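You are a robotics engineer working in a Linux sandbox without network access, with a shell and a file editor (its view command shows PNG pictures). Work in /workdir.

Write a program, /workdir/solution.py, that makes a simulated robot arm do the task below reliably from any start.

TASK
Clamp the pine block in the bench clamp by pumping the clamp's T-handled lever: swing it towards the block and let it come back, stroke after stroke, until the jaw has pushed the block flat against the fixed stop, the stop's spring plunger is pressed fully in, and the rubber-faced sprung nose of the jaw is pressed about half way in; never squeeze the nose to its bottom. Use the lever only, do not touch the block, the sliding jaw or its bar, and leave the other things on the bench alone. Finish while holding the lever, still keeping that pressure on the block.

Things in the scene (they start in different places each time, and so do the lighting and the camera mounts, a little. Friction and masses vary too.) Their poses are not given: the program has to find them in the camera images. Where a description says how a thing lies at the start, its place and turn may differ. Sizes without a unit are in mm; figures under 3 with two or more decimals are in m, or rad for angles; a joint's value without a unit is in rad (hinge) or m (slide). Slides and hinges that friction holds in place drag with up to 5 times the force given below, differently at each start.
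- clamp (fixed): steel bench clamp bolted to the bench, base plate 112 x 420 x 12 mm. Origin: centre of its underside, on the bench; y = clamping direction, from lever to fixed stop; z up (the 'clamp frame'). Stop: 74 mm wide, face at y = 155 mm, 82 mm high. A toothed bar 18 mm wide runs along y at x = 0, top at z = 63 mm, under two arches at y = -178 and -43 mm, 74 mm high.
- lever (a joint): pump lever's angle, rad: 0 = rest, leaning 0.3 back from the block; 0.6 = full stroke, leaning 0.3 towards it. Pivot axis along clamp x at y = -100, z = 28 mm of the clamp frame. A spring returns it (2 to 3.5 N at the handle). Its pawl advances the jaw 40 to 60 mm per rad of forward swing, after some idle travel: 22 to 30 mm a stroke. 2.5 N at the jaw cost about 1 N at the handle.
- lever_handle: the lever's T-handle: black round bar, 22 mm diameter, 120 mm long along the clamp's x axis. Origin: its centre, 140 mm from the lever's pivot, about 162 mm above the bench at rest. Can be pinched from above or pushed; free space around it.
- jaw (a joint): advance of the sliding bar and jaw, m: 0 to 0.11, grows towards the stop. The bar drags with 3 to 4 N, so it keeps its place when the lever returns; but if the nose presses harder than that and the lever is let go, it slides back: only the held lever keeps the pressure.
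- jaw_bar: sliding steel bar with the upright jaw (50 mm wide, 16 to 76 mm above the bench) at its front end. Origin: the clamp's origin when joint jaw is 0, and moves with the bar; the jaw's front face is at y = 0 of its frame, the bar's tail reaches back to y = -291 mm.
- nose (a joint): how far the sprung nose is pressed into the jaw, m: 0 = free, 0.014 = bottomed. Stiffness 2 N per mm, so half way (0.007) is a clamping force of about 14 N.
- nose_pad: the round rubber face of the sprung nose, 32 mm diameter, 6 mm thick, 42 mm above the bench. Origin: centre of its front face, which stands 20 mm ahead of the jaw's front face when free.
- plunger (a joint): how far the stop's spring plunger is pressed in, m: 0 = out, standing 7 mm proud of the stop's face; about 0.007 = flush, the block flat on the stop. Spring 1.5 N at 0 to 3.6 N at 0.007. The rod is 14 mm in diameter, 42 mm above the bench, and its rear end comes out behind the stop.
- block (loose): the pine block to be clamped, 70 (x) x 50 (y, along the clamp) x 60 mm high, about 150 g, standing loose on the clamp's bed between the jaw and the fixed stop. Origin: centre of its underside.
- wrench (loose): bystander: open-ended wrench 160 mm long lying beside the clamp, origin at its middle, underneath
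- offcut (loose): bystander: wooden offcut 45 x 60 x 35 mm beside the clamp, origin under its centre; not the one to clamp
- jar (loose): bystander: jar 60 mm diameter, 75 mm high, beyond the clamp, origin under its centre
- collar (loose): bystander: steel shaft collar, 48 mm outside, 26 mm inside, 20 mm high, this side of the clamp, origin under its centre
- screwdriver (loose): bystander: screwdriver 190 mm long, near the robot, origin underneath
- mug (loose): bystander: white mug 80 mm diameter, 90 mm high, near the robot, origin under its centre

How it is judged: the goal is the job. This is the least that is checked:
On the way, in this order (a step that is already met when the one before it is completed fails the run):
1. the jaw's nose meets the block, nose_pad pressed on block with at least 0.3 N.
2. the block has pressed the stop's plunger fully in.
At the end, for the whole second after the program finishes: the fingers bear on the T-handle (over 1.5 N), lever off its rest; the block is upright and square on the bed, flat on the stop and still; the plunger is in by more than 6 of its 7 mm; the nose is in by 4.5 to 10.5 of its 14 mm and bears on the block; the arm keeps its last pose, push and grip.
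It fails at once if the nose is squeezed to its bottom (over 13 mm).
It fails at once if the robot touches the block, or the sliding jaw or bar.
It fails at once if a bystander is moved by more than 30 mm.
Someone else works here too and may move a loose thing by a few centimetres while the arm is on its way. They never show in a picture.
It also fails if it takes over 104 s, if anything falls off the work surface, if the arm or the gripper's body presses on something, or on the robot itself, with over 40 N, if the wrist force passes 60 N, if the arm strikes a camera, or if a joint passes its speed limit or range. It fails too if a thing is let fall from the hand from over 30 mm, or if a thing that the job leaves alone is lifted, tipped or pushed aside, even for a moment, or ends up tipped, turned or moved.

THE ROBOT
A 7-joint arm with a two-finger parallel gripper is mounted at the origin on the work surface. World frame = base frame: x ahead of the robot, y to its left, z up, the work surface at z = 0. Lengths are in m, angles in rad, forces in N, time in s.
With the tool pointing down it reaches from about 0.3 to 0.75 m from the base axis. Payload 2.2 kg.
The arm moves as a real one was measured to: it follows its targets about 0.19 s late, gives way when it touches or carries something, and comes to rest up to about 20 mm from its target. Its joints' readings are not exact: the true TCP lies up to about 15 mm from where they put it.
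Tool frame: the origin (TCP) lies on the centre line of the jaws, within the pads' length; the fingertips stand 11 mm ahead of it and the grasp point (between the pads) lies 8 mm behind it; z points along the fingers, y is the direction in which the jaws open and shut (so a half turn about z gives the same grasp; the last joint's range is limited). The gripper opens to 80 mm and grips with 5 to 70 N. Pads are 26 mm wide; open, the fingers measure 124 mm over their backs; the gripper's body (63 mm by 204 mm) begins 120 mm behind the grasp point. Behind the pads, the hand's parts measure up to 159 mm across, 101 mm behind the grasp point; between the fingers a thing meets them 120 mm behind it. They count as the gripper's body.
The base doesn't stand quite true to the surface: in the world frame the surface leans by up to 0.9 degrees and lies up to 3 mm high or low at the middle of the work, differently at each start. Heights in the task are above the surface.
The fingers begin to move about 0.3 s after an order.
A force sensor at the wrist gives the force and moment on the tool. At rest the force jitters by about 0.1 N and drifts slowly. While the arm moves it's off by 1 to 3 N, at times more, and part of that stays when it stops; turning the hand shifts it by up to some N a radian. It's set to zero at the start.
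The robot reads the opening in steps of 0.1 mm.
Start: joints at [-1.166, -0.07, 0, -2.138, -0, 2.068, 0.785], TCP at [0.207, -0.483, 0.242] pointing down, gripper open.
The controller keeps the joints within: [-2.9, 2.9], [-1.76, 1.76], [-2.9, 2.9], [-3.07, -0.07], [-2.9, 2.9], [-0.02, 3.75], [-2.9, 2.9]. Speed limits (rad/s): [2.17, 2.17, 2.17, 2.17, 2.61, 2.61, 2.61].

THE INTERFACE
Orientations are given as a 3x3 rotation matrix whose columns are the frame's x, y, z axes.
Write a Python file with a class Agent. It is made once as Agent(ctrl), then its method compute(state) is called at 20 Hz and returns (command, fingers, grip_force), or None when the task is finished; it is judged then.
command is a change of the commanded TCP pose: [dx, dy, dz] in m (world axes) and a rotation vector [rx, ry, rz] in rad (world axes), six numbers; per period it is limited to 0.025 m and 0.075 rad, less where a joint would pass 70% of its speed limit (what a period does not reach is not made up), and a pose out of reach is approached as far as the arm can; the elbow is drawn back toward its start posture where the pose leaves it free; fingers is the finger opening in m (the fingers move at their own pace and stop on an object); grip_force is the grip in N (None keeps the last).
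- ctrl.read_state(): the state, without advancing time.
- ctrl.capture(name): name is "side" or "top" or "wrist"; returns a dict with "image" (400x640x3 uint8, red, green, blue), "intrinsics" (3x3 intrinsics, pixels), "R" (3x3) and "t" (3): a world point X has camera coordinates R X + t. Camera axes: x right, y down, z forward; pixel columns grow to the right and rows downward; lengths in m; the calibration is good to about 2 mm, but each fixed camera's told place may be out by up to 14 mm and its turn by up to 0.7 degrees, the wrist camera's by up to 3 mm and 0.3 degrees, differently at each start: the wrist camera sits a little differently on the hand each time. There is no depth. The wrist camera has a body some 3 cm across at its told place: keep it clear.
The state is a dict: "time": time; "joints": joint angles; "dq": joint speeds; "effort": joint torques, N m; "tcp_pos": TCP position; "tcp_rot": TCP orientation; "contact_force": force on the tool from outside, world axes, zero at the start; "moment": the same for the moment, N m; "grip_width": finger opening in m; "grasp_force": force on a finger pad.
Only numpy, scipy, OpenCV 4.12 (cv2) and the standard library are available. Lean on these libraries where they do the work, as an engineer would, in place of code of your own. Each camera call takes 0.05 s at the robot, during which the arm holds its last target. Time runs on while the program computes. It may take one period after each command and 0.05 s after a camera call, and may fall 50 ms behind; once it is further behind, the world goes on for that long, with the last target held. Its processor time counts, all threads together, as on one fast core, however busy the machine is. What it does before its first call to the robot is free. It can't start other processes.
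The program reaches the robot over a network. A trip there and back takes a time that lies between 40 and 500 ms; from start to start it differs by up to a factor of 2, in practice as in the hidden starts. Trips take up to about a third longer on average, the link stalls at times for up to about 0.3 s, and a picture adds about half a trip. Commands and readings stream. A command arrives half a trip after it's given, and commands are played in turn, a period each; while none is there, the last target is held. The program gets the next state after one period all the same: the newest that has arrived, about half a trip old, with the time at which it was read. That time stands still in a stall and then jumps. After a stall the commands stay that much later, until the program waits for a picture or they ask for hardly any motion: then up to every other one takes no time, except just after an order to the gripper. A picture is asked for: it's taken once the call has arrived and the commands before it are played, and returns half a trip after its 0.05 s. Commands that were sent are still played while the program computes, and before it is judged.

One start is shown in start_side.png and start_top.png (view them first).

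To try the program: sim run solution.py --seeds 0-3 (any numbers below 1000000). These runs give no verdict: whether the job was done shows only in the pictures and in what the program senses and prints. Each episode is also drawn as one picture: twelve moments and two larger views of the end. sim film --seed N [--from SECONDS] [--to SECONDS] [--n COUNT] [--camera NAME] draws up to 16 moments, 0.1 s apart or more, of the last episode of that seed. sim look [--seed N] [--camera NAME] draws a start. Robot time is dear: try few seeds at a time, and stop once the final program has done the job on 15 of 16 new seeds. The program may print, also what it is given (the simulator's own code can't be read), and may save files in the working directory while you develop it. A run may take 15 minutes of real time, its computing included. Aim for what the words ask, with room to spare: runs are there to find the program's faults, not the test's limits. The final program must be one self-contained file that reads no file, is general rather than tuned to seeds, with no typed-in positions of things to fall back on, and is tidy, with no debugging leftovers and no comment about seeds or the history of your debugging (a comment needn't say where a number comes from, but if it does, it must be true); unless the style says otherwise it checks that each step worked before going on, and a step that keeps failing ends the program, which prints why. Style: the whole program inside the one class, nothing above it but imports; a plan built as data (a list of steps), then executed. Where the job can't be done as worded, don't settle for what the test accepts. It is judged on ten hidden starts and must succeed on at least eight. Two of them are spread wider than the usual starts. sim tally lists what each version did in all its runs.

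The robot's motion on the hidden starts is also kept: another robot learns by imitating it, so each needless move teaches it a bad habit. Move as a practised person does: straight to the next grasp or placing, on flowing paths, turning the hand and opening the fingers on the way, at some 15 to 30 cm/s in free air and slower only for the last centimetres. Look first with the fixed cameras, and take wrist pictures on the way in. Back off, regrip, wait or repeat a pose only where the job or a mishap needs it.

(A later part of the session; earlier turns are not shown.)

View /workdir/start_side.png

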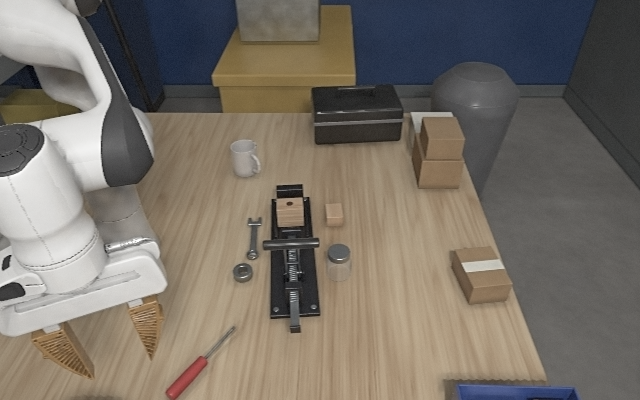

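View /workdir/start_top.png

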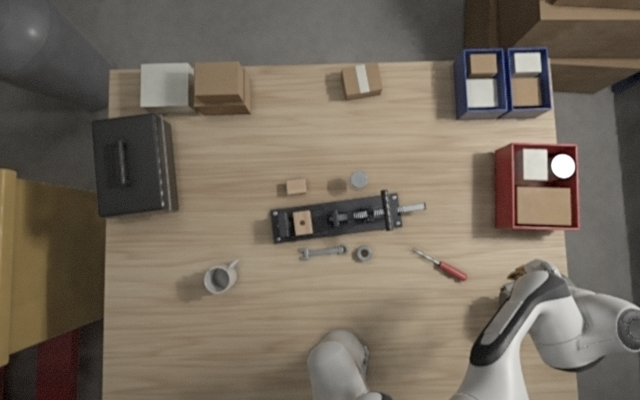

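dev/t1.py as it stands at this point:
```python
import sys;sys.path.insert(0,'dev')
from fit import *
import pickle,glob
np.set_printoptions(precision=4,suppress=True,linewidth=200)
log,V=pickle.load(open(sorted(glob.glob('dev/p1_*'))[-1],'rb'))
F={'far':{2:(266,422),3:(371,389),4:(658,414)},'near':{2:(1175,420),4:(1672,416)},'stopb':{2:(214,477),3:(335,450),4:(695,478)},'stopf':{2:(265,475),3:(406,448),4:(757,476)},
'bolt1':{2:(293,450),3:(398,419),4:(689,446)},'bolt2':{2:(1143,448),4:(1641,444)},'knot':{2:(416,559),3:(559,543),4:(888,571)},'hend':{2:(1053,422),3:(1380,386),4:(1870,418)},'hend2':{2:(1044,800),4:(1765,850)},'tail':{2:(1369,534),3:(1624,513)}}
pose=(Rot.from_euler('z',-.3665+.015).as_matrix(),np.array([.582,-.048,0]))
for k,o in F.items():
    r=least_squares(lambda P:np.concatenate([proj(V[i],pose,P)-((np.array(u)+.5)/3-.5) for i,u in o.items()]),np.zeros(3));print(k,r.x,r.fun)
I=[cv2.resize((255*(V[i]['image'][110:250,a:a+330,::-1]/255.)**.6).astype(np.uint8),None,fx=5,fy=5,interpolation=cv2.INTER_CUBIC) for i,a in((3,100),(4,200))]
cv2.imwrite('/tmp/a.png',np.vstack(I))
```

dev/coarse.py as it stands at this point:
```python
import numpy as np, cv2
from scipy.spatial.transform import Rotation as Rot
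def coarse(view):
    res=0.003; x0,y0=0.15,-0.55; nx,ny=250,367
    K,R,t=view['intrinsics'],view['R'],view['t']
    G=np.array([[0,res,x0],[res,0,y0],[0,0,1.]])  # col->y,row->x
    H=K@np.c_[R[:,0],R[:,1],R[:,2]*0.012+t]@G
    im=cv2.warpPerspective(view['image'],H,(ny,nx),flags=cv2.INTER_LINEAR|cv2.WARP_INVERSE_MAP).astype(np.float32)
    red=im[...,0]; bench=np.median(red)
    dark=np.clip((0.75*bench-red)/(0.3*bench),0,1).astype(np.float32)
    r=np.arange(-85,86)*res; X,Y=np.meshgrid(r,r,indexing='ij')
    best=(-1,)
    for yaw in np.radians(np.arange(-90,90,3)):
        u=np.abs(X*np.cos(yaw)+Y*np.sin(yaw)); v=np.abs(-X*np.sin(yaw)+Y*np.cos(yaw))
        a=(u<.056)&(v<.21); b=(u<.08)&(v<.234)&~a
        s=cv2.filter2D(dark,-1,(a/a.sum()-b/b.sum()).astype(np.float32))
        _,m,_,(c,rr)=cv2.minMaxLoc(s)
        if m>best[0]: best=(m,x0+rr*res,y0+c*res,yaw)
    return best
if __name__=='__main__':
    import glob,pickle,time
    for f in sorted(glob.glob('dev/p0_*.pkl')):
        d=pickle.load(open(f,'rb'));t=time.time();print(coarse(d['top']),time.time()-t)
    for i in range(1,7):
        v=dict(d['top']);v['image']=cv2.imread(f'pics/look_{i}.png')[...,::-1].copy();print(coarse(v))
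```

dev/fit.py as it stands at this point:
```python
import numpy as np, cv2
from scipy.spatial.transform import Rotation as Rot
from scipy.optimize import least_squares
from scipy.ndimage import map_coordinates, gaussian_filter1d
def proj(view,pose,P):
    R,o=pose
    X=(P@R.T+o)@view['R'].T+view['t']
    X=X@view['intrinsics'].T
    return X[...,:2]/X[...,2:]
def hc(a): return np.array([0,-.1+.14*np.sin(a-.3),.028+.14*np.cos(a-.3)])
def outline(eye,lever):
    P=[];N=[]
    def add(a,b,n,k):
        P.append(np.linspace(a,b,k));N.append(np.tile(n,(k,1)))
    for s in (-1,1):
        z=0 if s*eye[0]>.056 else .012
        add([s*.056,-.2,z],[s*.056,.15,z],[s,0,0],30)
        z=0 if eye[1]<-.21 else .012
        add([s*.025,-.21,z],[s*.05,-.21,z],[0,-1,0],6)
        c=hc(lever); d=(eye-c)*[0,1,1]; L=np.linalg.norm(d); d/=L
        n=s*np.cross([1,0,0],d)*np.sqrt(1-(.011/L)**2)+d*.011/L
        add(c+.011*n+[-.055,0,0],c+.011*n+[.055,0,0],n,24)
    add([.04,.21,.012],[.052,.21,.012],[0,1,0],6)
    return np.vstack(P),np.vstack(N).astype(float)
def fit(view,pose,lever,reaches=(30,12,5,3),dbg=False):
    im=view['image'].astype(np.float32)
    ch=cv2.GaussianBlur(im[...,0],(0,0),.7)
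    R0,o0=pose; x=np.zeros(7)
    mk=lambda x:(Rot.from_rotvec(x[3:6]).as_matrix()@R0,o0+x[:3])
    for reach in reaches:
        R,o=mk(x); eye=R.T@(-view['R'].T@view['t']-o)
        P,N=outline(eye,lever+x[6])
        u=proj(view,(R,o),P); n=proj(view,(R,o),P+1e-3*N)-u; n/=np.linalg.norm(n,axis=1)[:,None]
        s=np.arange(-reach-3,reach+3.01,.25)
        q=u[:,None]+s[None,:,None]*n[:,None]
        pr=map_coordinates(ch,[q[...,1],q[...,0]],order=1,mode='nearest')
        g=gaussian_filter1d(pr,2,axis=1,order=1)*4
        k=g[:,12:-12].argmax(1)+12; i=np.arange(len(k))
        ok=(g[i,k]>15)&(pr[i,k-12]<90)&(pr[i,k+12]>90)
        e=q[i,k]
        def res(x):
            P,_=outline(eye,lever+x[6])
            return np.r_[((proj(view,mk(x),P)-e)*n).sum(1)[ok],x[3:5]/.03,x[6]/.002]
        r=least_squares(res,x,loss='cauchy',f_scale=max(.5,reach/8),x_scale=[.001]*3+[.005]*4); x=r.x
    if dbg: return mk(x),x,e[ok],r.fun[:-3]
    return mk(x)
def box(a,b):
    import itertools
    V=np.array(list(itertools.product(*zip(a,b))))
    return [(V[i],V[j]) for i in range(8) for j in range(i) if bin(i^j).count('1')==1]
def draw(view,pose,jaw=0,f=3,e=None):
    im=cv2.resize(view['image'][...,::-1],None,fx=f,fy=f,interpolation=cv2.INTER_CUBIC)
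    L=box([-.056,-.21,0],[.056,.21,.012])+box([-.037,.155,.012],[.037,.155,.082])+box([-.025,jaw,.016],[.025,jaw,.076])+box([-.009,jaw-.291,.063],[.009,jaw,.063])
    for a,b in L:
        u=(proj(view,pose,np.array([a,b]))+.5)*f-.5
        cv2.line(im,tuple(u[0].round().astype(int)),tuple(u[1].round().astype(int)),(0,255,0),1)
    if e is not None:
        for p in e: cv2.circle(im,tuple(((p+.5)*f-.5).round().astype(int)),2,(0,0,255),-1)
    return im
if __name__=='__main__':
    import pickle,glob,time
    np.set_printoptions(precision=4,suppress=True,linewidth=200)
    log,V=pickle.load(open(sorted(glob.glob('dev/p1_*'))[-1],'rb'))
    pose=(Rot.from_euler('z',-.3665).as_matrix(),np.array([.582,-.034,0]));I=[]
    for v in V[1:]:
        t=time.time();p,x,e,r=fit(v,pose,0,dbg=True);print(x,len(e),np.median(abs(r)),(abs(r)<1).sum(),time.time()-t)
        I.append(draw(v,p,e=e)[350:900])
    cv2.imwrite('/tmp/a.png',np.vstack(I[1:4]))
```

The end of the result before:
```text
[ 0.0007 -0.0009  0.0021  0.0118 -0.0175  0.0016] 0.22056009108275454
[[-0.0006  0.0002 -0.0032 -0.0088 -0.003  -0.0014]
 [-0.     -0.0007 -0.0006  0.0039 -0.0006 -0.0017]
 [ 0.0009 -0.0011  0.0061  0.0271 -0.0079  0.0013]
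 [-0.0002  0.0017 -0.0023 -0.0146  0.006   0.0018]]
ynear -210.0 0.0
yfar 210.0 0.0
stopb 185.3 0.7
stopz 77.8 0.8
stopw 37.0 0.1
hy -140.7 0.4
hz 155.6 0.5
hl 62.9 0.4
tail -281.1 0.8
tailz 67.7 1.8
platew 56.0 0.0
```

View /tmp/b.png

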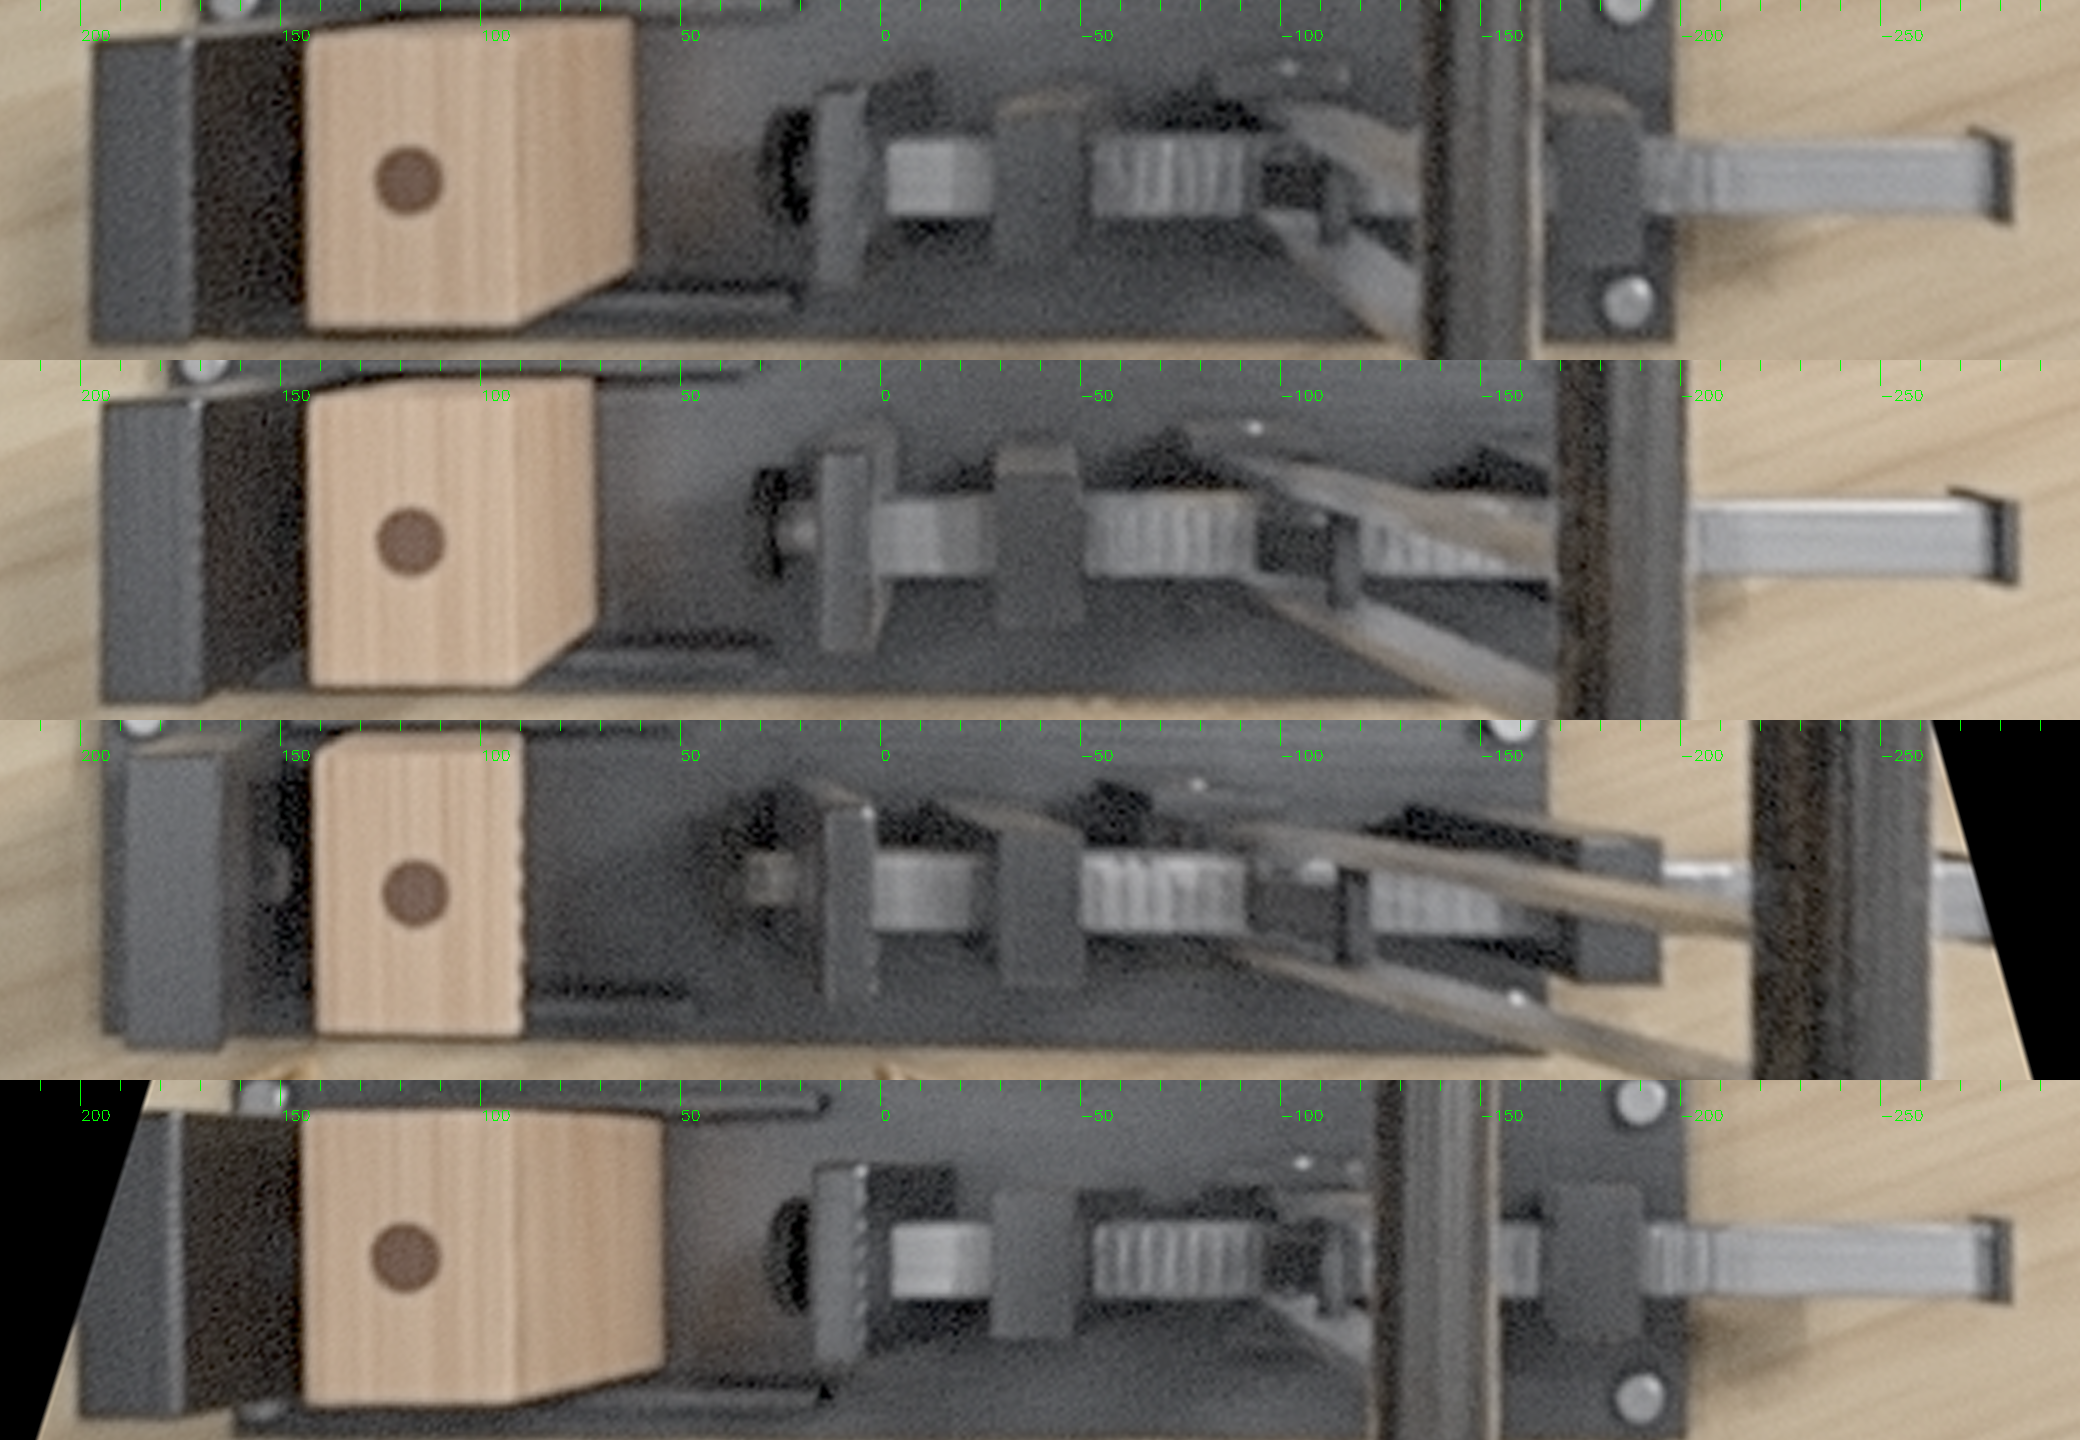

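```bash
cd /workdir; cat > dev/t4.py <<'E'
import sys;sys.path.insert(0,'dev')
from fit import *
import pickle,glob
np.set_printoptions(precision=4,suppress=True,linewidth=200)
log,V=pickle.load(open(sorted(glob.glob('dev/p1_*'))[-1],'rb'));V=V[2:]
C=[]
pts={'far':(.056,.21,.012),'near':(.056,-.21,.012),'near2':(-.056,-.21,.012),'b1':(.044,.196,.015),'b2':(.044,-.196,.015),'b3':(-.044,-.196,.015),'sb':(.037,.18,.082),'sb2':(-.037,.18,.082),'sf':(.037,.155,.082),'knot':(0,.112,.072),'tail':(0,-.281,.066)}
pose=Rot.from_euler('z',-.3665+.015).as_matrix(),np.array([.582,-.048,0.002])
rows=[]
for v in V:
    row=[]
    for k,P in pts.items():
        u=proj(v,pose,np.array(P));M=np.array([[1/7,0,u[0]-12],[0,1/7,u[1]-12]])
        im=cv2.warpAffine(v['image'][...,::-1],M,(169,169),flags=cv2.INTER_CUBIC|cv2.WARP_INVERSE_MAP)
        cv2.drawMarker(im,(84,84),(0,255,0),0,14);cv2.putText(im,k,(3,14),0,.5,(0,0,255));row.append(im)
    rows.append(np.hstack(row))
cv2.imwrite('/tmp/a.png',np.vstack(rows))
E
python dev/t4.py
```

View /tmp/a.png

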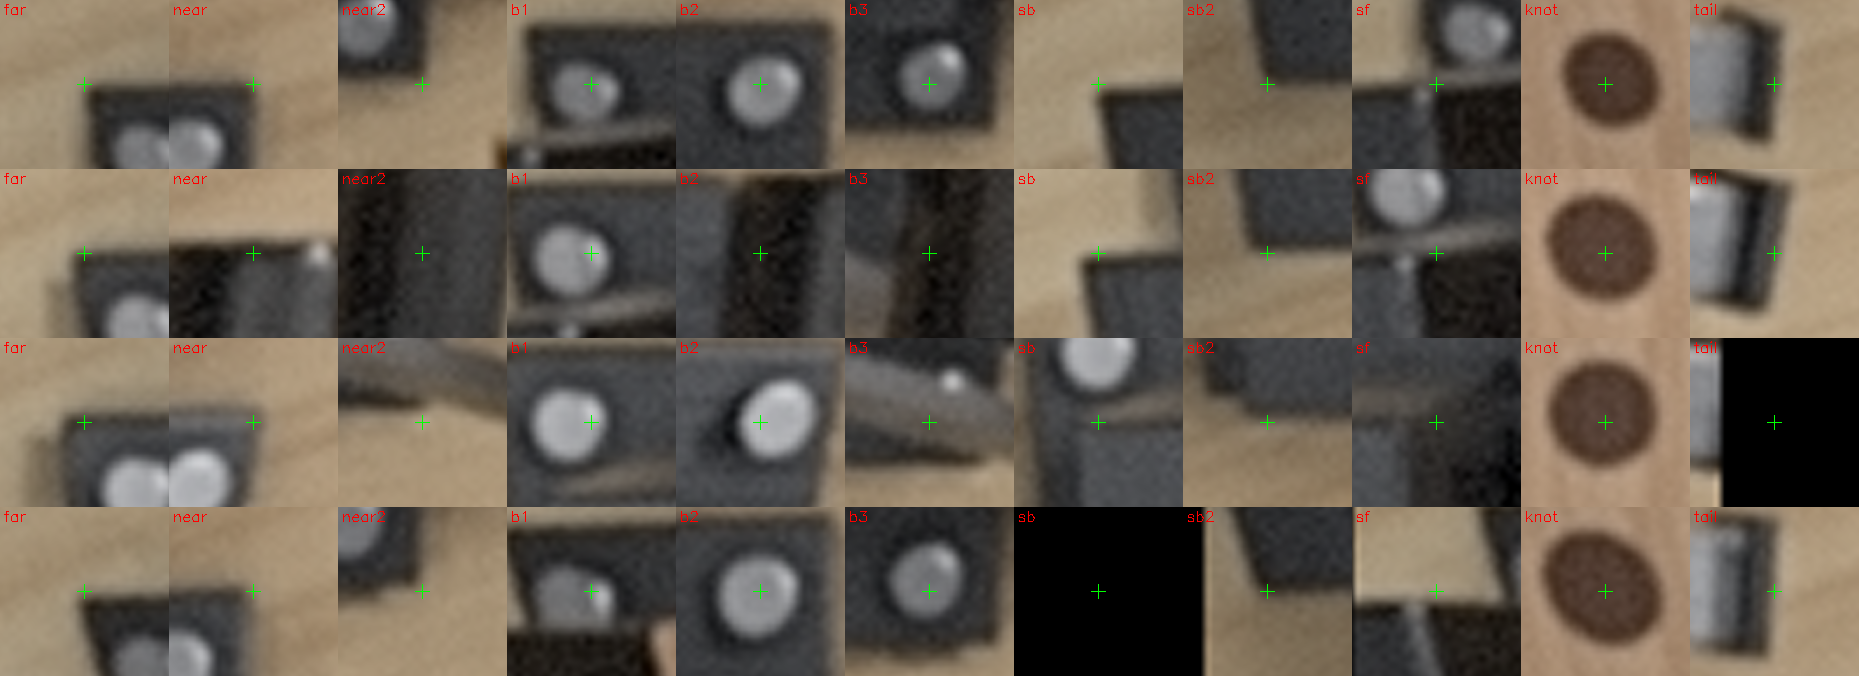

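```bash
cd /workdir; cat >> dev/t4.py <<'E'
O={'far':{0:(3,3),1:(-10,-1),2:(-21,-9),3:(-4,7)},'near':{0:(0,0),2:(10,-13),3:(0,-6)},'near2':{0:(0,-8),3:(-4,-10)},'b1':{0:(-6,7),1:(-20,6),2:(-22,2),3:(-17,10)},'b2':{0:(4,7),2:(17,-3),3:(-2,5)},'b3':{0:(3,-8),3:(-3,-12)},'sb':{0:(-1,9),1:(-17,8),2:(-20,6)},'sb2':{0:(-3,-2),1:(-19,-5),2:(-24,-8),3:(-13,-1)},'sf':{0:(-14,11),1:(-31,10),2:(-29,3),3:(-21,14)},'knot':{0:(5,-4),1:(-3,-5),2:(-2,-8),3:(-3,-3)}}
for lens in ([1e-6]*4,[.1,1e-6,1e-6,1e-6],[1e-6,.1,1e-6,1e-6],[.1,.1,1e-6,1e-6],[.1,.1,.1,.1]):
  def res(x):
    R=Rot.from_rotvec(x[3:6]).as_matrix()@pose[0];o=pose[1]+x[:3];out=[]
    bx,by,bz,sb,sf,kx,ky=x[16:23]
    for k,ob in O.items():
        P0=np.array(pts[k]);P=P0.copy()
        if k[0]=='b':P+=[np.sign(P[0])*bx,np.sign(P[1])*by,bz]
        if k[:2]=='sb':P[1]+=sb
        if k=='sf':P[1]+=sf
        if k=='knot':P[:2]+=kx,ky
        for j,d in ob.items():
            v=V[j];X=v['R']@(R@P+o)+v['t'];X=Rot.from_rotvec(x[9:12]).apply(X)+x[6:9];p=X[:2]/X[2];p=p*(1+x[12])*(1+x[13]*p@p)+x[14:16]
            out.append(p*v['intrinsics'][0,0]+v['intrinsics'][:2,2]-proj(v,pose,P0)-np.array(d)/7)
    return np.r_[np.ravel(out),x[6:9]/.006,x[9:12]/.01,x[12:16]/lens,x[16:]/.03]
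  r=least_squares(res,np.zeros(23),x_scale=.001);print(np.sqrt((r.fun[:-17]**2).mean()),r.x[:6],r.x[6:12],r.x[12:16],r.x[16:])
E
python dev/t4.py
```

```text
0.5577606281109572 [ 0.0067  0.0037 -0.0019 -0.0006 -0.0182 -0.0032] [ 0.      0.0035 -0.0018 -0.0017  0.0119 -0.0029] [-0. -0.  0. -0.] [-0.0014  0.0012  0.0013  0.0016  0.0025  0.0013 -0.001 ]
0.557942402412801 [ 0.0067  0.0035  0.0003 -0.0017 -0.0193 -0.003 ] [-0.0001  0.0029 -0.0017 -0.0022  0.0116 -0.0028] [-0.0058 -0.      0.     -0.    ] [-0.0014  0.0012  0.0013  0.0015  0.0023  0.0013 -0.0011]
0.5578106119173744 [ 0.0067  0.0037 -0.0019 -0.0006 -0.0182 -0.0032] [ 0.      0.0036 -0.0018 -0.0016  0.0118 -0.0029] [-0.     -0.0002  0.     -0.    ] [-0.0014  0.0012  0.0013  0.0016  0.0025  0.0013 -0.001 ]
0.5582801433703468 [ 0.007   0.0032  0.0007 -0.0022 -0.0194 -0.0031] [-0.0001  0.0031 -0.0018 -0.0022  0.0112 -0.0028] [-0.0069 -0.0009  0.     -0.    ] [-0.0014  0.0012  0.0014  0.0014  0.0022  0.0013 -0.0012]
0.5451875496893365 [ 0.0055  0.0073  0.0005 -0.007  -0.017  -0.0025] [-0.0008  0.0017 -0.0019 -0.0055  0.0084 -0.0028] [-0.0036 -0.0014  0.013  -0.0067] [-0.0015  0.0011  0.0015  0.0004  0.0011  0.0013 -0.0022]
```

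```bash
cd /workdir; python - <<'E'
c=open('dev/coarse.py').read().split("if __name__")[0]
f=open('dev/fit.py').read().split("def box")[0]
f=f.replace("    return np.vstack(P),","    add([-.033,.181,.082],[.033,.181,.082],[0,1,0],10)\n    return np.vstack(P),")
open('dev/probe2.py','w').write(c+f+'''
import pickle,time
def jaw(view,pose):
    y=np.arange(-.024,.11,.00025);x=np.linspace(-.006,.006,7)
    X,Y=np.meshgrid(x,y);u=proj(view,pose,np.stack([X,Y,0*X+.063],-1))
    p=map_coordinates(view['image'][...,2].astype(float),[u[...,1],u[...,0]],order=1).mean(1)
    g=-gaussian_filter1d(p,4,order=1)
    p0=np.median(p[:12]);k=np.argmax(p<.66*np.maximum.accumulate(p));k=max(k-12,0)+g[max(k-12,0):k+12].argmax()
    return y[k]+.012
class Agent:
    def __init__(s,ctrl):
        s.c=ctrl; s.g=s.run(); s.log=[]; s.views=[]; s.w=.06
    def compute(s,st):
        s.st=st
        o=next(s.g,None)
        s.log.append((st,s.p.copy(),s.R.as_matrix()))
        if o is None: pickle.dump((s.log,s.views,s.pose),open('/workdir/dev/p2_%d.pkl'%(time.time()*1000),'wb'))
        return o
    def move(s,p,R,T):
        p0,R0=s.p.copy(),s.R; rv=(R*R0.inv()).as_rotvec(); n=int(T*20)
        for i in range(1,n+1):
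            u=i/n; u=u**3*(10-15*u+6*u*u)
            q=p(u) if callable(p) else p0+(p-p0)*u; Q=Rot.from_rotvec(rv*u)*R0
            c=np.r_[q-s.p,(Q*s.R.inv()).as_rotvec()]; s.p,s.R=q,Q
            yield c,s.w,15
    def snap(s,n='wrist'):
        v=s.c.capture(n); v['name']=n; v['st']=s.c.read_state(); s.views.append(v); return v
    def arc(s,a): return s.pose[1]+s.pose[0]@(hc(a)+[-.035,0,-.008])
    def th(s):
        q=s.pose[0].T@(s.st['tcp_pos']-.008*s.st['tcp_rot'][:,2]-s.pose[1]); return np.arcsin((q[1]+.1)/.14)+.3,q
    def swing(s,a,T,wait=.5):
        a0=s.a; s.a=a
        yield from s.move(lambda u:s.arc(a0+(a-a0)*u),s.R,T)
        yield from s.move(s.p,s.R,wait)
        v=s.snap(); s.st=v['st']; th,q=s.th(); pose=fit(v,s.pose,th,(8,4,3)); s.j=jaw(v,pose); v['pose']=pose; v['th']=th
        print('t %.1f cmd %.3f th %.3f jaw %.1f'%(s.st['time'],a,th,s.j*1e3),q-hc(th),pose[0].T@s.st['contact_force']-s.f0,s.st['grip_width'],s.st['grasp_force'])
    def run(s):
        np.set_printoptions(precision=4,suppress=True,linewidth=200)
        s.p=s.st['tcp_pos'].copy(); s.R=Rot.from_matrix(s.st['tcp_rot'])
        m,x,y,yaw=coarse(s.snap('top')); print(m,x,y,yaw)
        C=Rot.from_euler('z',yaw); R=C*Rot.from_euler('x',np.pi); o=np.array([x,y,0])
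        yield from s.move(o+C.apply([-.035,-.141,.24]),R,2.3)
        v=s.snap(); m,x,y,yaw=coarse(v); print(m,x,y,yaw)
        s.pose=fit(v,(Rot.from_euler('z',yaw).as_matrix(),np.array([x,y,0])),0,(10,5,3)); v['pose']=s.pose; v['th']=0
        print(s.pose[1],Rot.from_matrix(s.pose[0]).as_rotvec(),jaw(v,s.pose))
        R=Rot.from_euler('z',Rot.from_matrix(s.pose[0]).as_rotvec()[2])*Rot.from_euler('x',np.pi)
        s.a=.01
        yield from s.move(s.arc(s.a),R,1.2)
        yield from s.move(s.p,R,.6); s.f0=s.pose[0].T@s.st['contact_force']; print(s.th())
        s.w=0
        yield from s.swing(.01,.5,1.)
        for _ in range(5):
            if s.j>.060: break
            yield from s.swing(.6,1.)
            yield from s.swing(.01,.9)
        for _ in range(16):
            if s.j>.0915: break
            if s.a>.62: yield from s.swing(.01,.9)
            yield from s.swing(s.a+(.12 if s.j<.08 else .05),.4)
        yield from s.swing(s.a,.5,1.)
''')
E
sim run dev/probe2.py --seeds 0
```

```text
seed 0: ran (15.62 s, 1.09 s of it while the program computed)
  peaks (forces smoothed over 0.04 s; joint_speed as a share of its limit): {'wrist_N': 3.46, 'joint_speed': 0.62}
  printed:
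    0.7327457666397095 0.582 -0.03400000000000003 -0.3665191429188092
    0.4949356019496918 0.186 0.257 -0.3665191429188092
    [0.186 0.257 0.   ] [ 0.      0.     -0.3665] -0.012
    (np.float64(-0.1719253895376306), array([ 0.0741, -0.1636,  0.1849]))
    t 7.7 cmd 0.010 th -0.229 jaw -10.0 [0.0801 0.     0.0389] [ 0.9362  1.0157 -1.0135] 0.000492 0.0
    t 9.8 cmd 0.600 th 0.322 jaw -12.0 [0.0728 0.     0.015 ] [ 1.4713 -0.7473 -0.8094] 0.000492 0.0
    t 11.9 cmd 0.010 th -0.208 jaw 106.8 [0.0803 0.     0.0353] [ 0.8297  0.7699 -1.0552] 0.000492 0.0
    t 14.0 cmd 0.010 th -0.208 jaw -11.0 [ 0.0803 -0.      0.0353] [ 0.7123  0.86   -0.8309] 0.000492 0.0
seed 0 drawn, picture: /workdir/pics/film_4_0.png
1 run
```

View /workdir/pics/film_4_0.png

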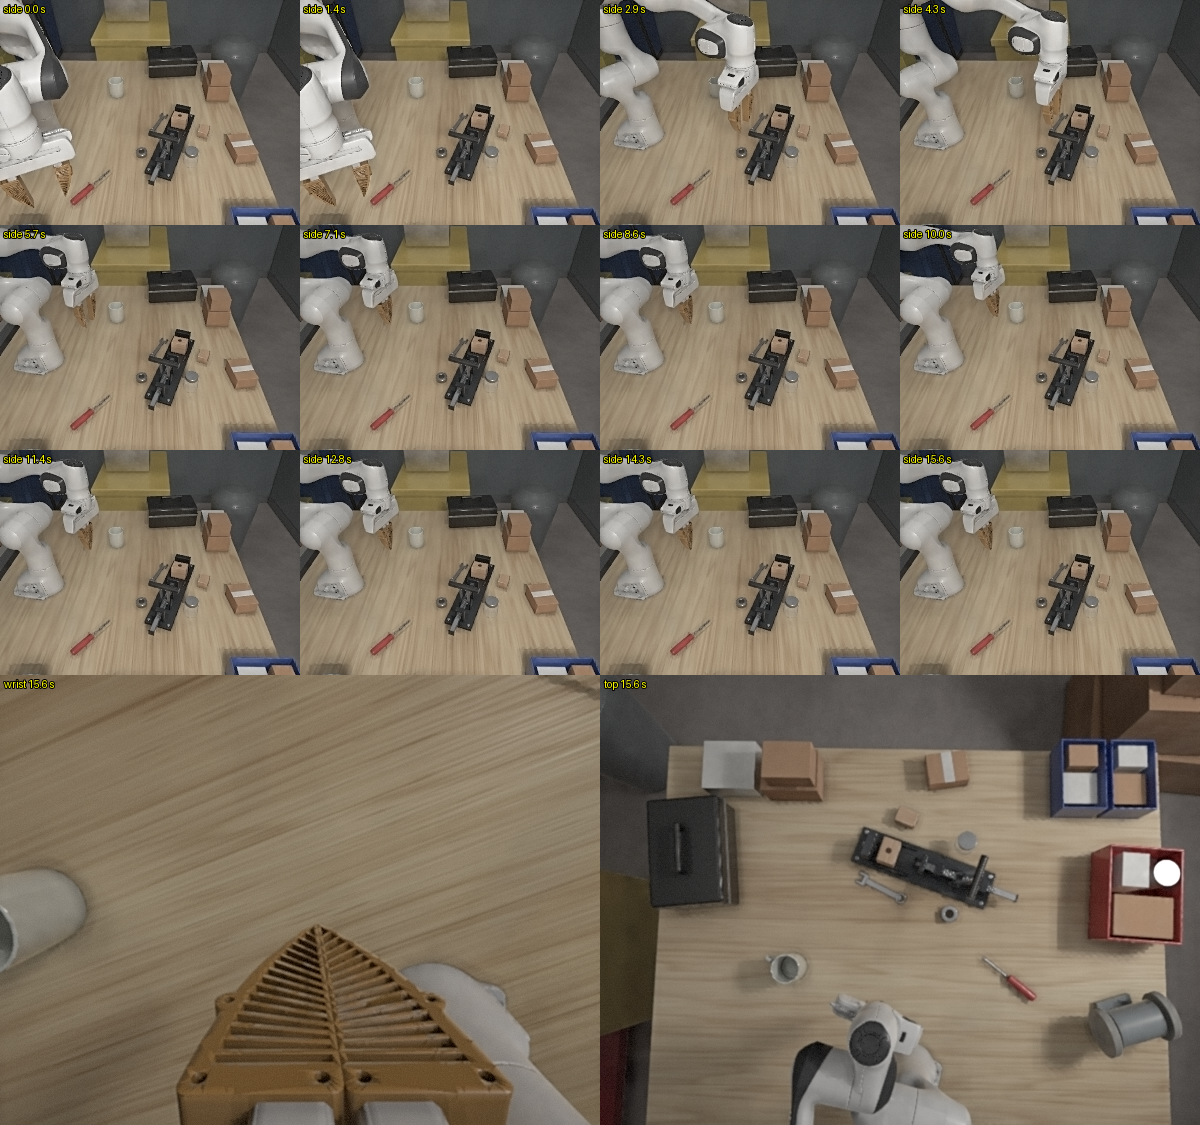

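```bash
cd /workdir; python - <<'E'
s=open('dev/probe2.py').read()
s=s.replace("cv2.WARP_INVERSE_MAP).astype(np.float32)","cv2.WARP_INVERSE_MAP,borderValue=(255,255,255)).astype(np.float32)").replace("bench=np.median(red)","bench=np.median(red[red<255])")
s=s.replace("s.pose=fit(v,(Rot","assert np.hypot(x-o[0],y-o[1])<.06\n        s.pose=fit(v,(Rot")
open('dev/probe2.py','w').write(s)
import sys,pickle,glob;sys.path.insert(0,'dev')
from probe2 import *
import fit as F
log,V,_=pickle.load(open(sorted(glob.glob('dev/p2_*'))[-1],'rb'))
v=V[1];m,x,y,yaw=coarse(v);print(m,x,y,yaw)
p,xx,e,r=fit(v,(Rot.from_euler('z',yaw).as_matrix(),np.array([x,y,0])),0,(10,5,3),True);print(xx,p[1],jaw(v,p))
cv2.imwrite('/tmp/a.png',F.draw(v,p,jaw(v,p),e=e))
E
```

View /tmp/a.png

```text
0.574982225894928 0.594 -0.010000000000000009 -0.3665191429188092
[ 0.00986954  0.02566403  0.00138655 -0.00525878  0.00496883  0.02522276
  0.        ] [0.60386954 0.01566403 0.00138655] 0.05475000000000006
```

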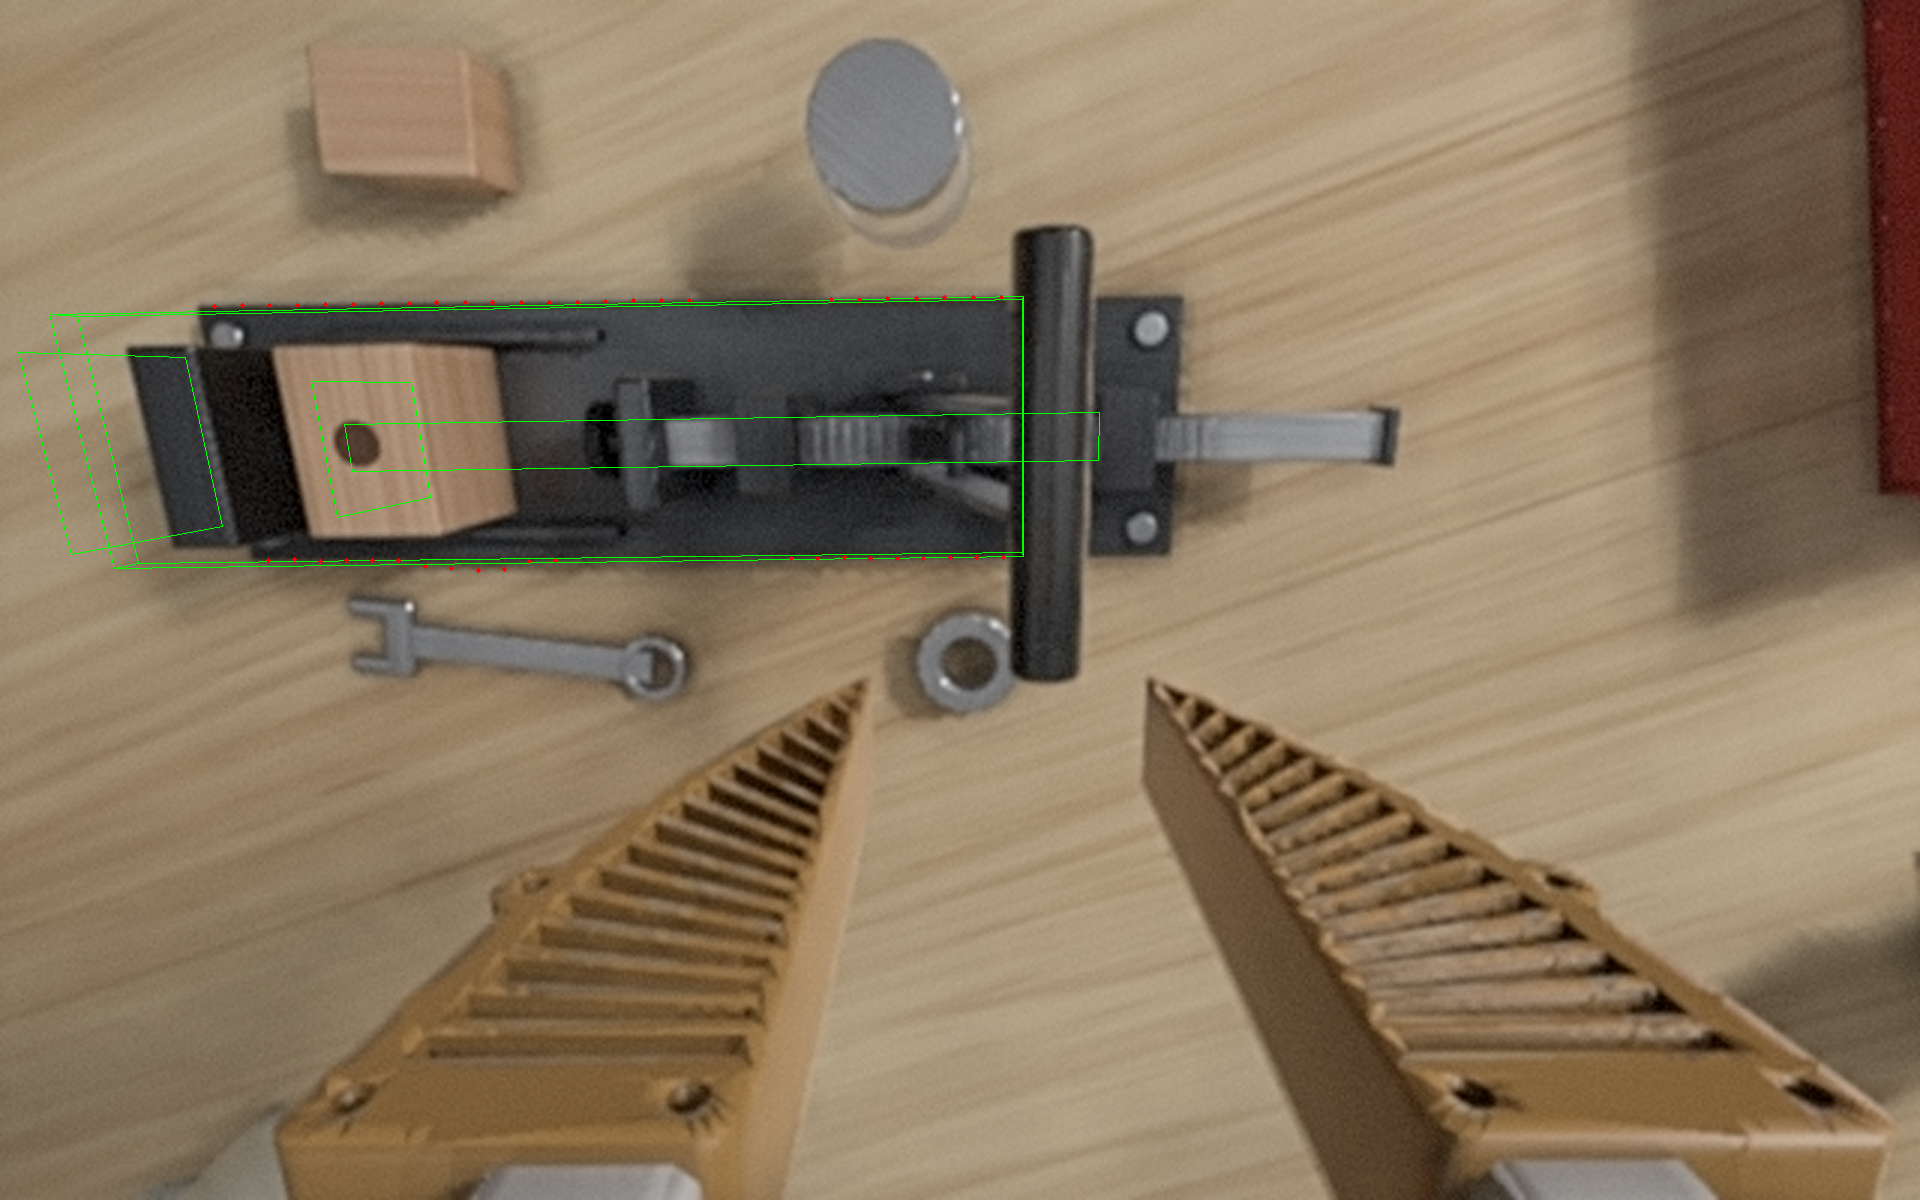

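```bash
cd /workdir; python - <<'E'
import sys,pickle,glob,cv2,numpy as np
log,V,_=pickle.load(open(sorted(glob.glob('dev/p2_*'))[-1],'rb'))
o=[]
for im in (V[1]['image'],V[0]['image'],cv2.imread('pics/look_6.png')[...,::-1],cv2.imread('pics/look_2.png')[...,::-1]):
    im=cv2.GaussianBlur(im.astype(np.float32),(0,0),.6);w=(im[...,0]-im[...,2])/(im[...,0]+im[...,2]+20)
    o.append(cv2.resize(np.clip(w*700+60,0,255).astype(np.uint8),None,fx=1.5,fy=1.5))
cv2.imwrite('/tmp/a.png',np.vstack([np.hstack(o[:2]),np.hstack(o[2:])]))
print(V[1]['image'][178:196,170].T,V[1]['image'][95:108,250].T,V[1]['image'][200,330:368].T)
E
```

View /tmp/a.png

```text
[[ 63  39  32  37  44  51  57  58  61  75  90 115 138 152 154 153 151 152]
 [ 63  40  33  38  45  52  56  55  55  66  77 101 122 135 136 135 132 133]
 [ 65  42  35  40  46  53  56  52  48  55  62  82 100 111 111 109 105 105]] [[107 100  89  84  78  49  48  57  56  55  65  63  60]
 [ 95  89  78  75  71  45  46  56  57  56  66  64  62]
 [ 77  72  63  62  62  39  43  56  58  57  68  66  64]] [[143 143 145 149 150 146 105  58  40  33   7  27  41  50  49  54  55  56
   45  37  52  55  53  56  56  52  56  44  52  57 116 160 173 176 171 174
  172 174]
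 [124 124 126 130 132 130  92  48  33  28   4  24  39  47  47  52  52  53
   43  36  51  54  52  56  55  52  55  41  47  50 105 146 156 157 152 154
  152 154]
 [ 98  98 100 106 110 110  76  37  26  24   2  23  38  46  45  50  50  51
   42  34  50  53  52  56  55  51  54  38  42  40  90 126 132 130 123 125
  122 125]]
```

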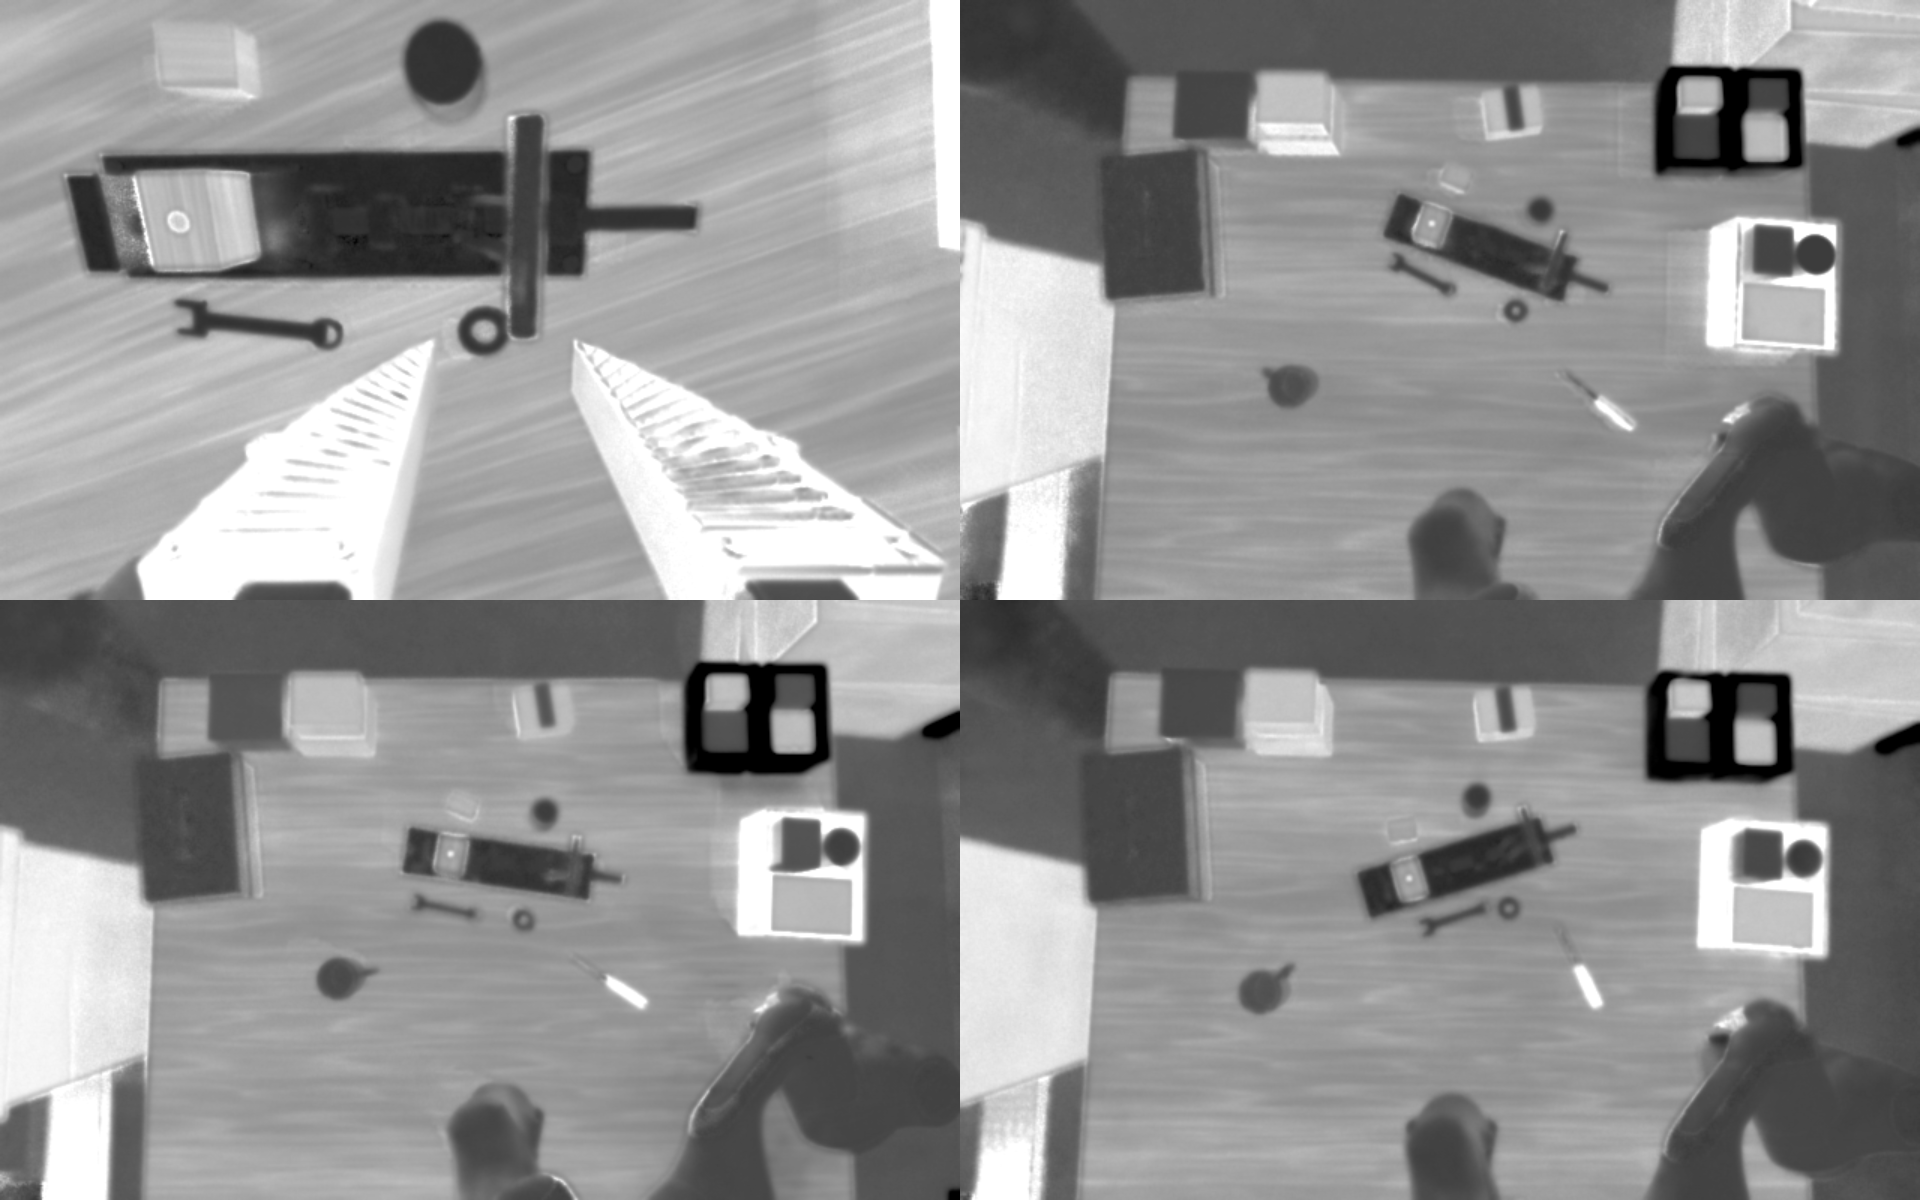

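```bash
cd /workdir; python - <<'E'
s=open('dev/probe2.py').read()
s=s.replace("import pickle,time\n",'''import pickle,time
def warm(im):
    im=cv2.GaussianBlur(im.astype(np.float32),(0,0),.6);return (im[...,0]-im[...,2])/(im[...,0]+im[...,2]+20)
def search(view,pose):
    w=cv2.GaussianBlur(np.clip(warm(view['image']),0,.13)/.13,(0,0),1.5)
    R,o=pose;eye=R.T@(-view['R'].T@view['t']-o);P,N=outline(eye,0)
    g=np.arange(-.06,.0601,.004);D=np.stack(np.meshgrid(g,g,[0]),-1).reshape(-1,1,3);best=(-9,)
    for yaw in np.radians([-3,-1.5,0,1.5,3]):
        Q=Rot.from_euler('z',yaw).as_matrix()@R
        a,b=[cv2.remap(w,proj(view,(Q,o),P+D+k*N).astype(np.float32),None,cv2.INTER_LINEAR,borderMode=cv2.BORDER_REPLICATE) for k in(.005,-.005)]
        sc=(a-b).mean(1);i=sc.argmax()
        if sc[i]>best[0]:best=(sc[i],(Q,o+Q@D[i,0]))
    return best
''')
s=s.replace("ch=cv2.GaussianBlur(im[...,0],(0,0),.7)","ch=cv2.GaussianBlur(im[...,0],(0,0),.6)+250*np.clip(warm(im),0,.15)").replace("(pr[i,k-12]<90)&(pr[i,k+12]>90)","(pr[i,k-12]<100)&(pr[i,k+12]>100)")
a=s.index("v=s.snap(); m,x,y,yaw=coarse(v)");b=s.index("v['pose']=s.pose")
s=s[:a]+"v=s.snap(); m,p=search(v,(C.as_matrix(),o)); print(m); s.pose=fit(v,p,0,(8,4,3)); "+s[b:]
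open('dev/probe2.py','w').write(s)
import sys,pickle,glob;sys.path.insert(0,'dev')
from probe2 import *
import fit as F
log,V,_=pickle.load(open(sorted(glob.glob('dev/p2_*'))[-1],'rb'))
v=V[1];m,x,y,yaw=coarse(V[0]);t=time.time();m,p=search(v,(Rot.from_euler('z',yaw).as_matrix(),np.array([x,y,0])));print(m,p[1],time.time()-t)
p,xx,e,r=fit(v,p,0,(8,4,3),True);print(xx,p[1],jaw(v,p))
cv2.imwrite('/tmp/a.png',F.draw(v,p,jaw(v,p),e=e)[150:750])
E
```

View /tmp/a.png

```text
0.5746662 [ 0.58176488 -0.04664693  0.        ] 0.07044148445129395
[ 0.00056491 -0.00098084  0.00190627  0.00083482 -0.01048144 -0.00820075
  0.0001722 ] [ 0.5823298  -0.04762777  0.00190627] 0.009250000000000019
```

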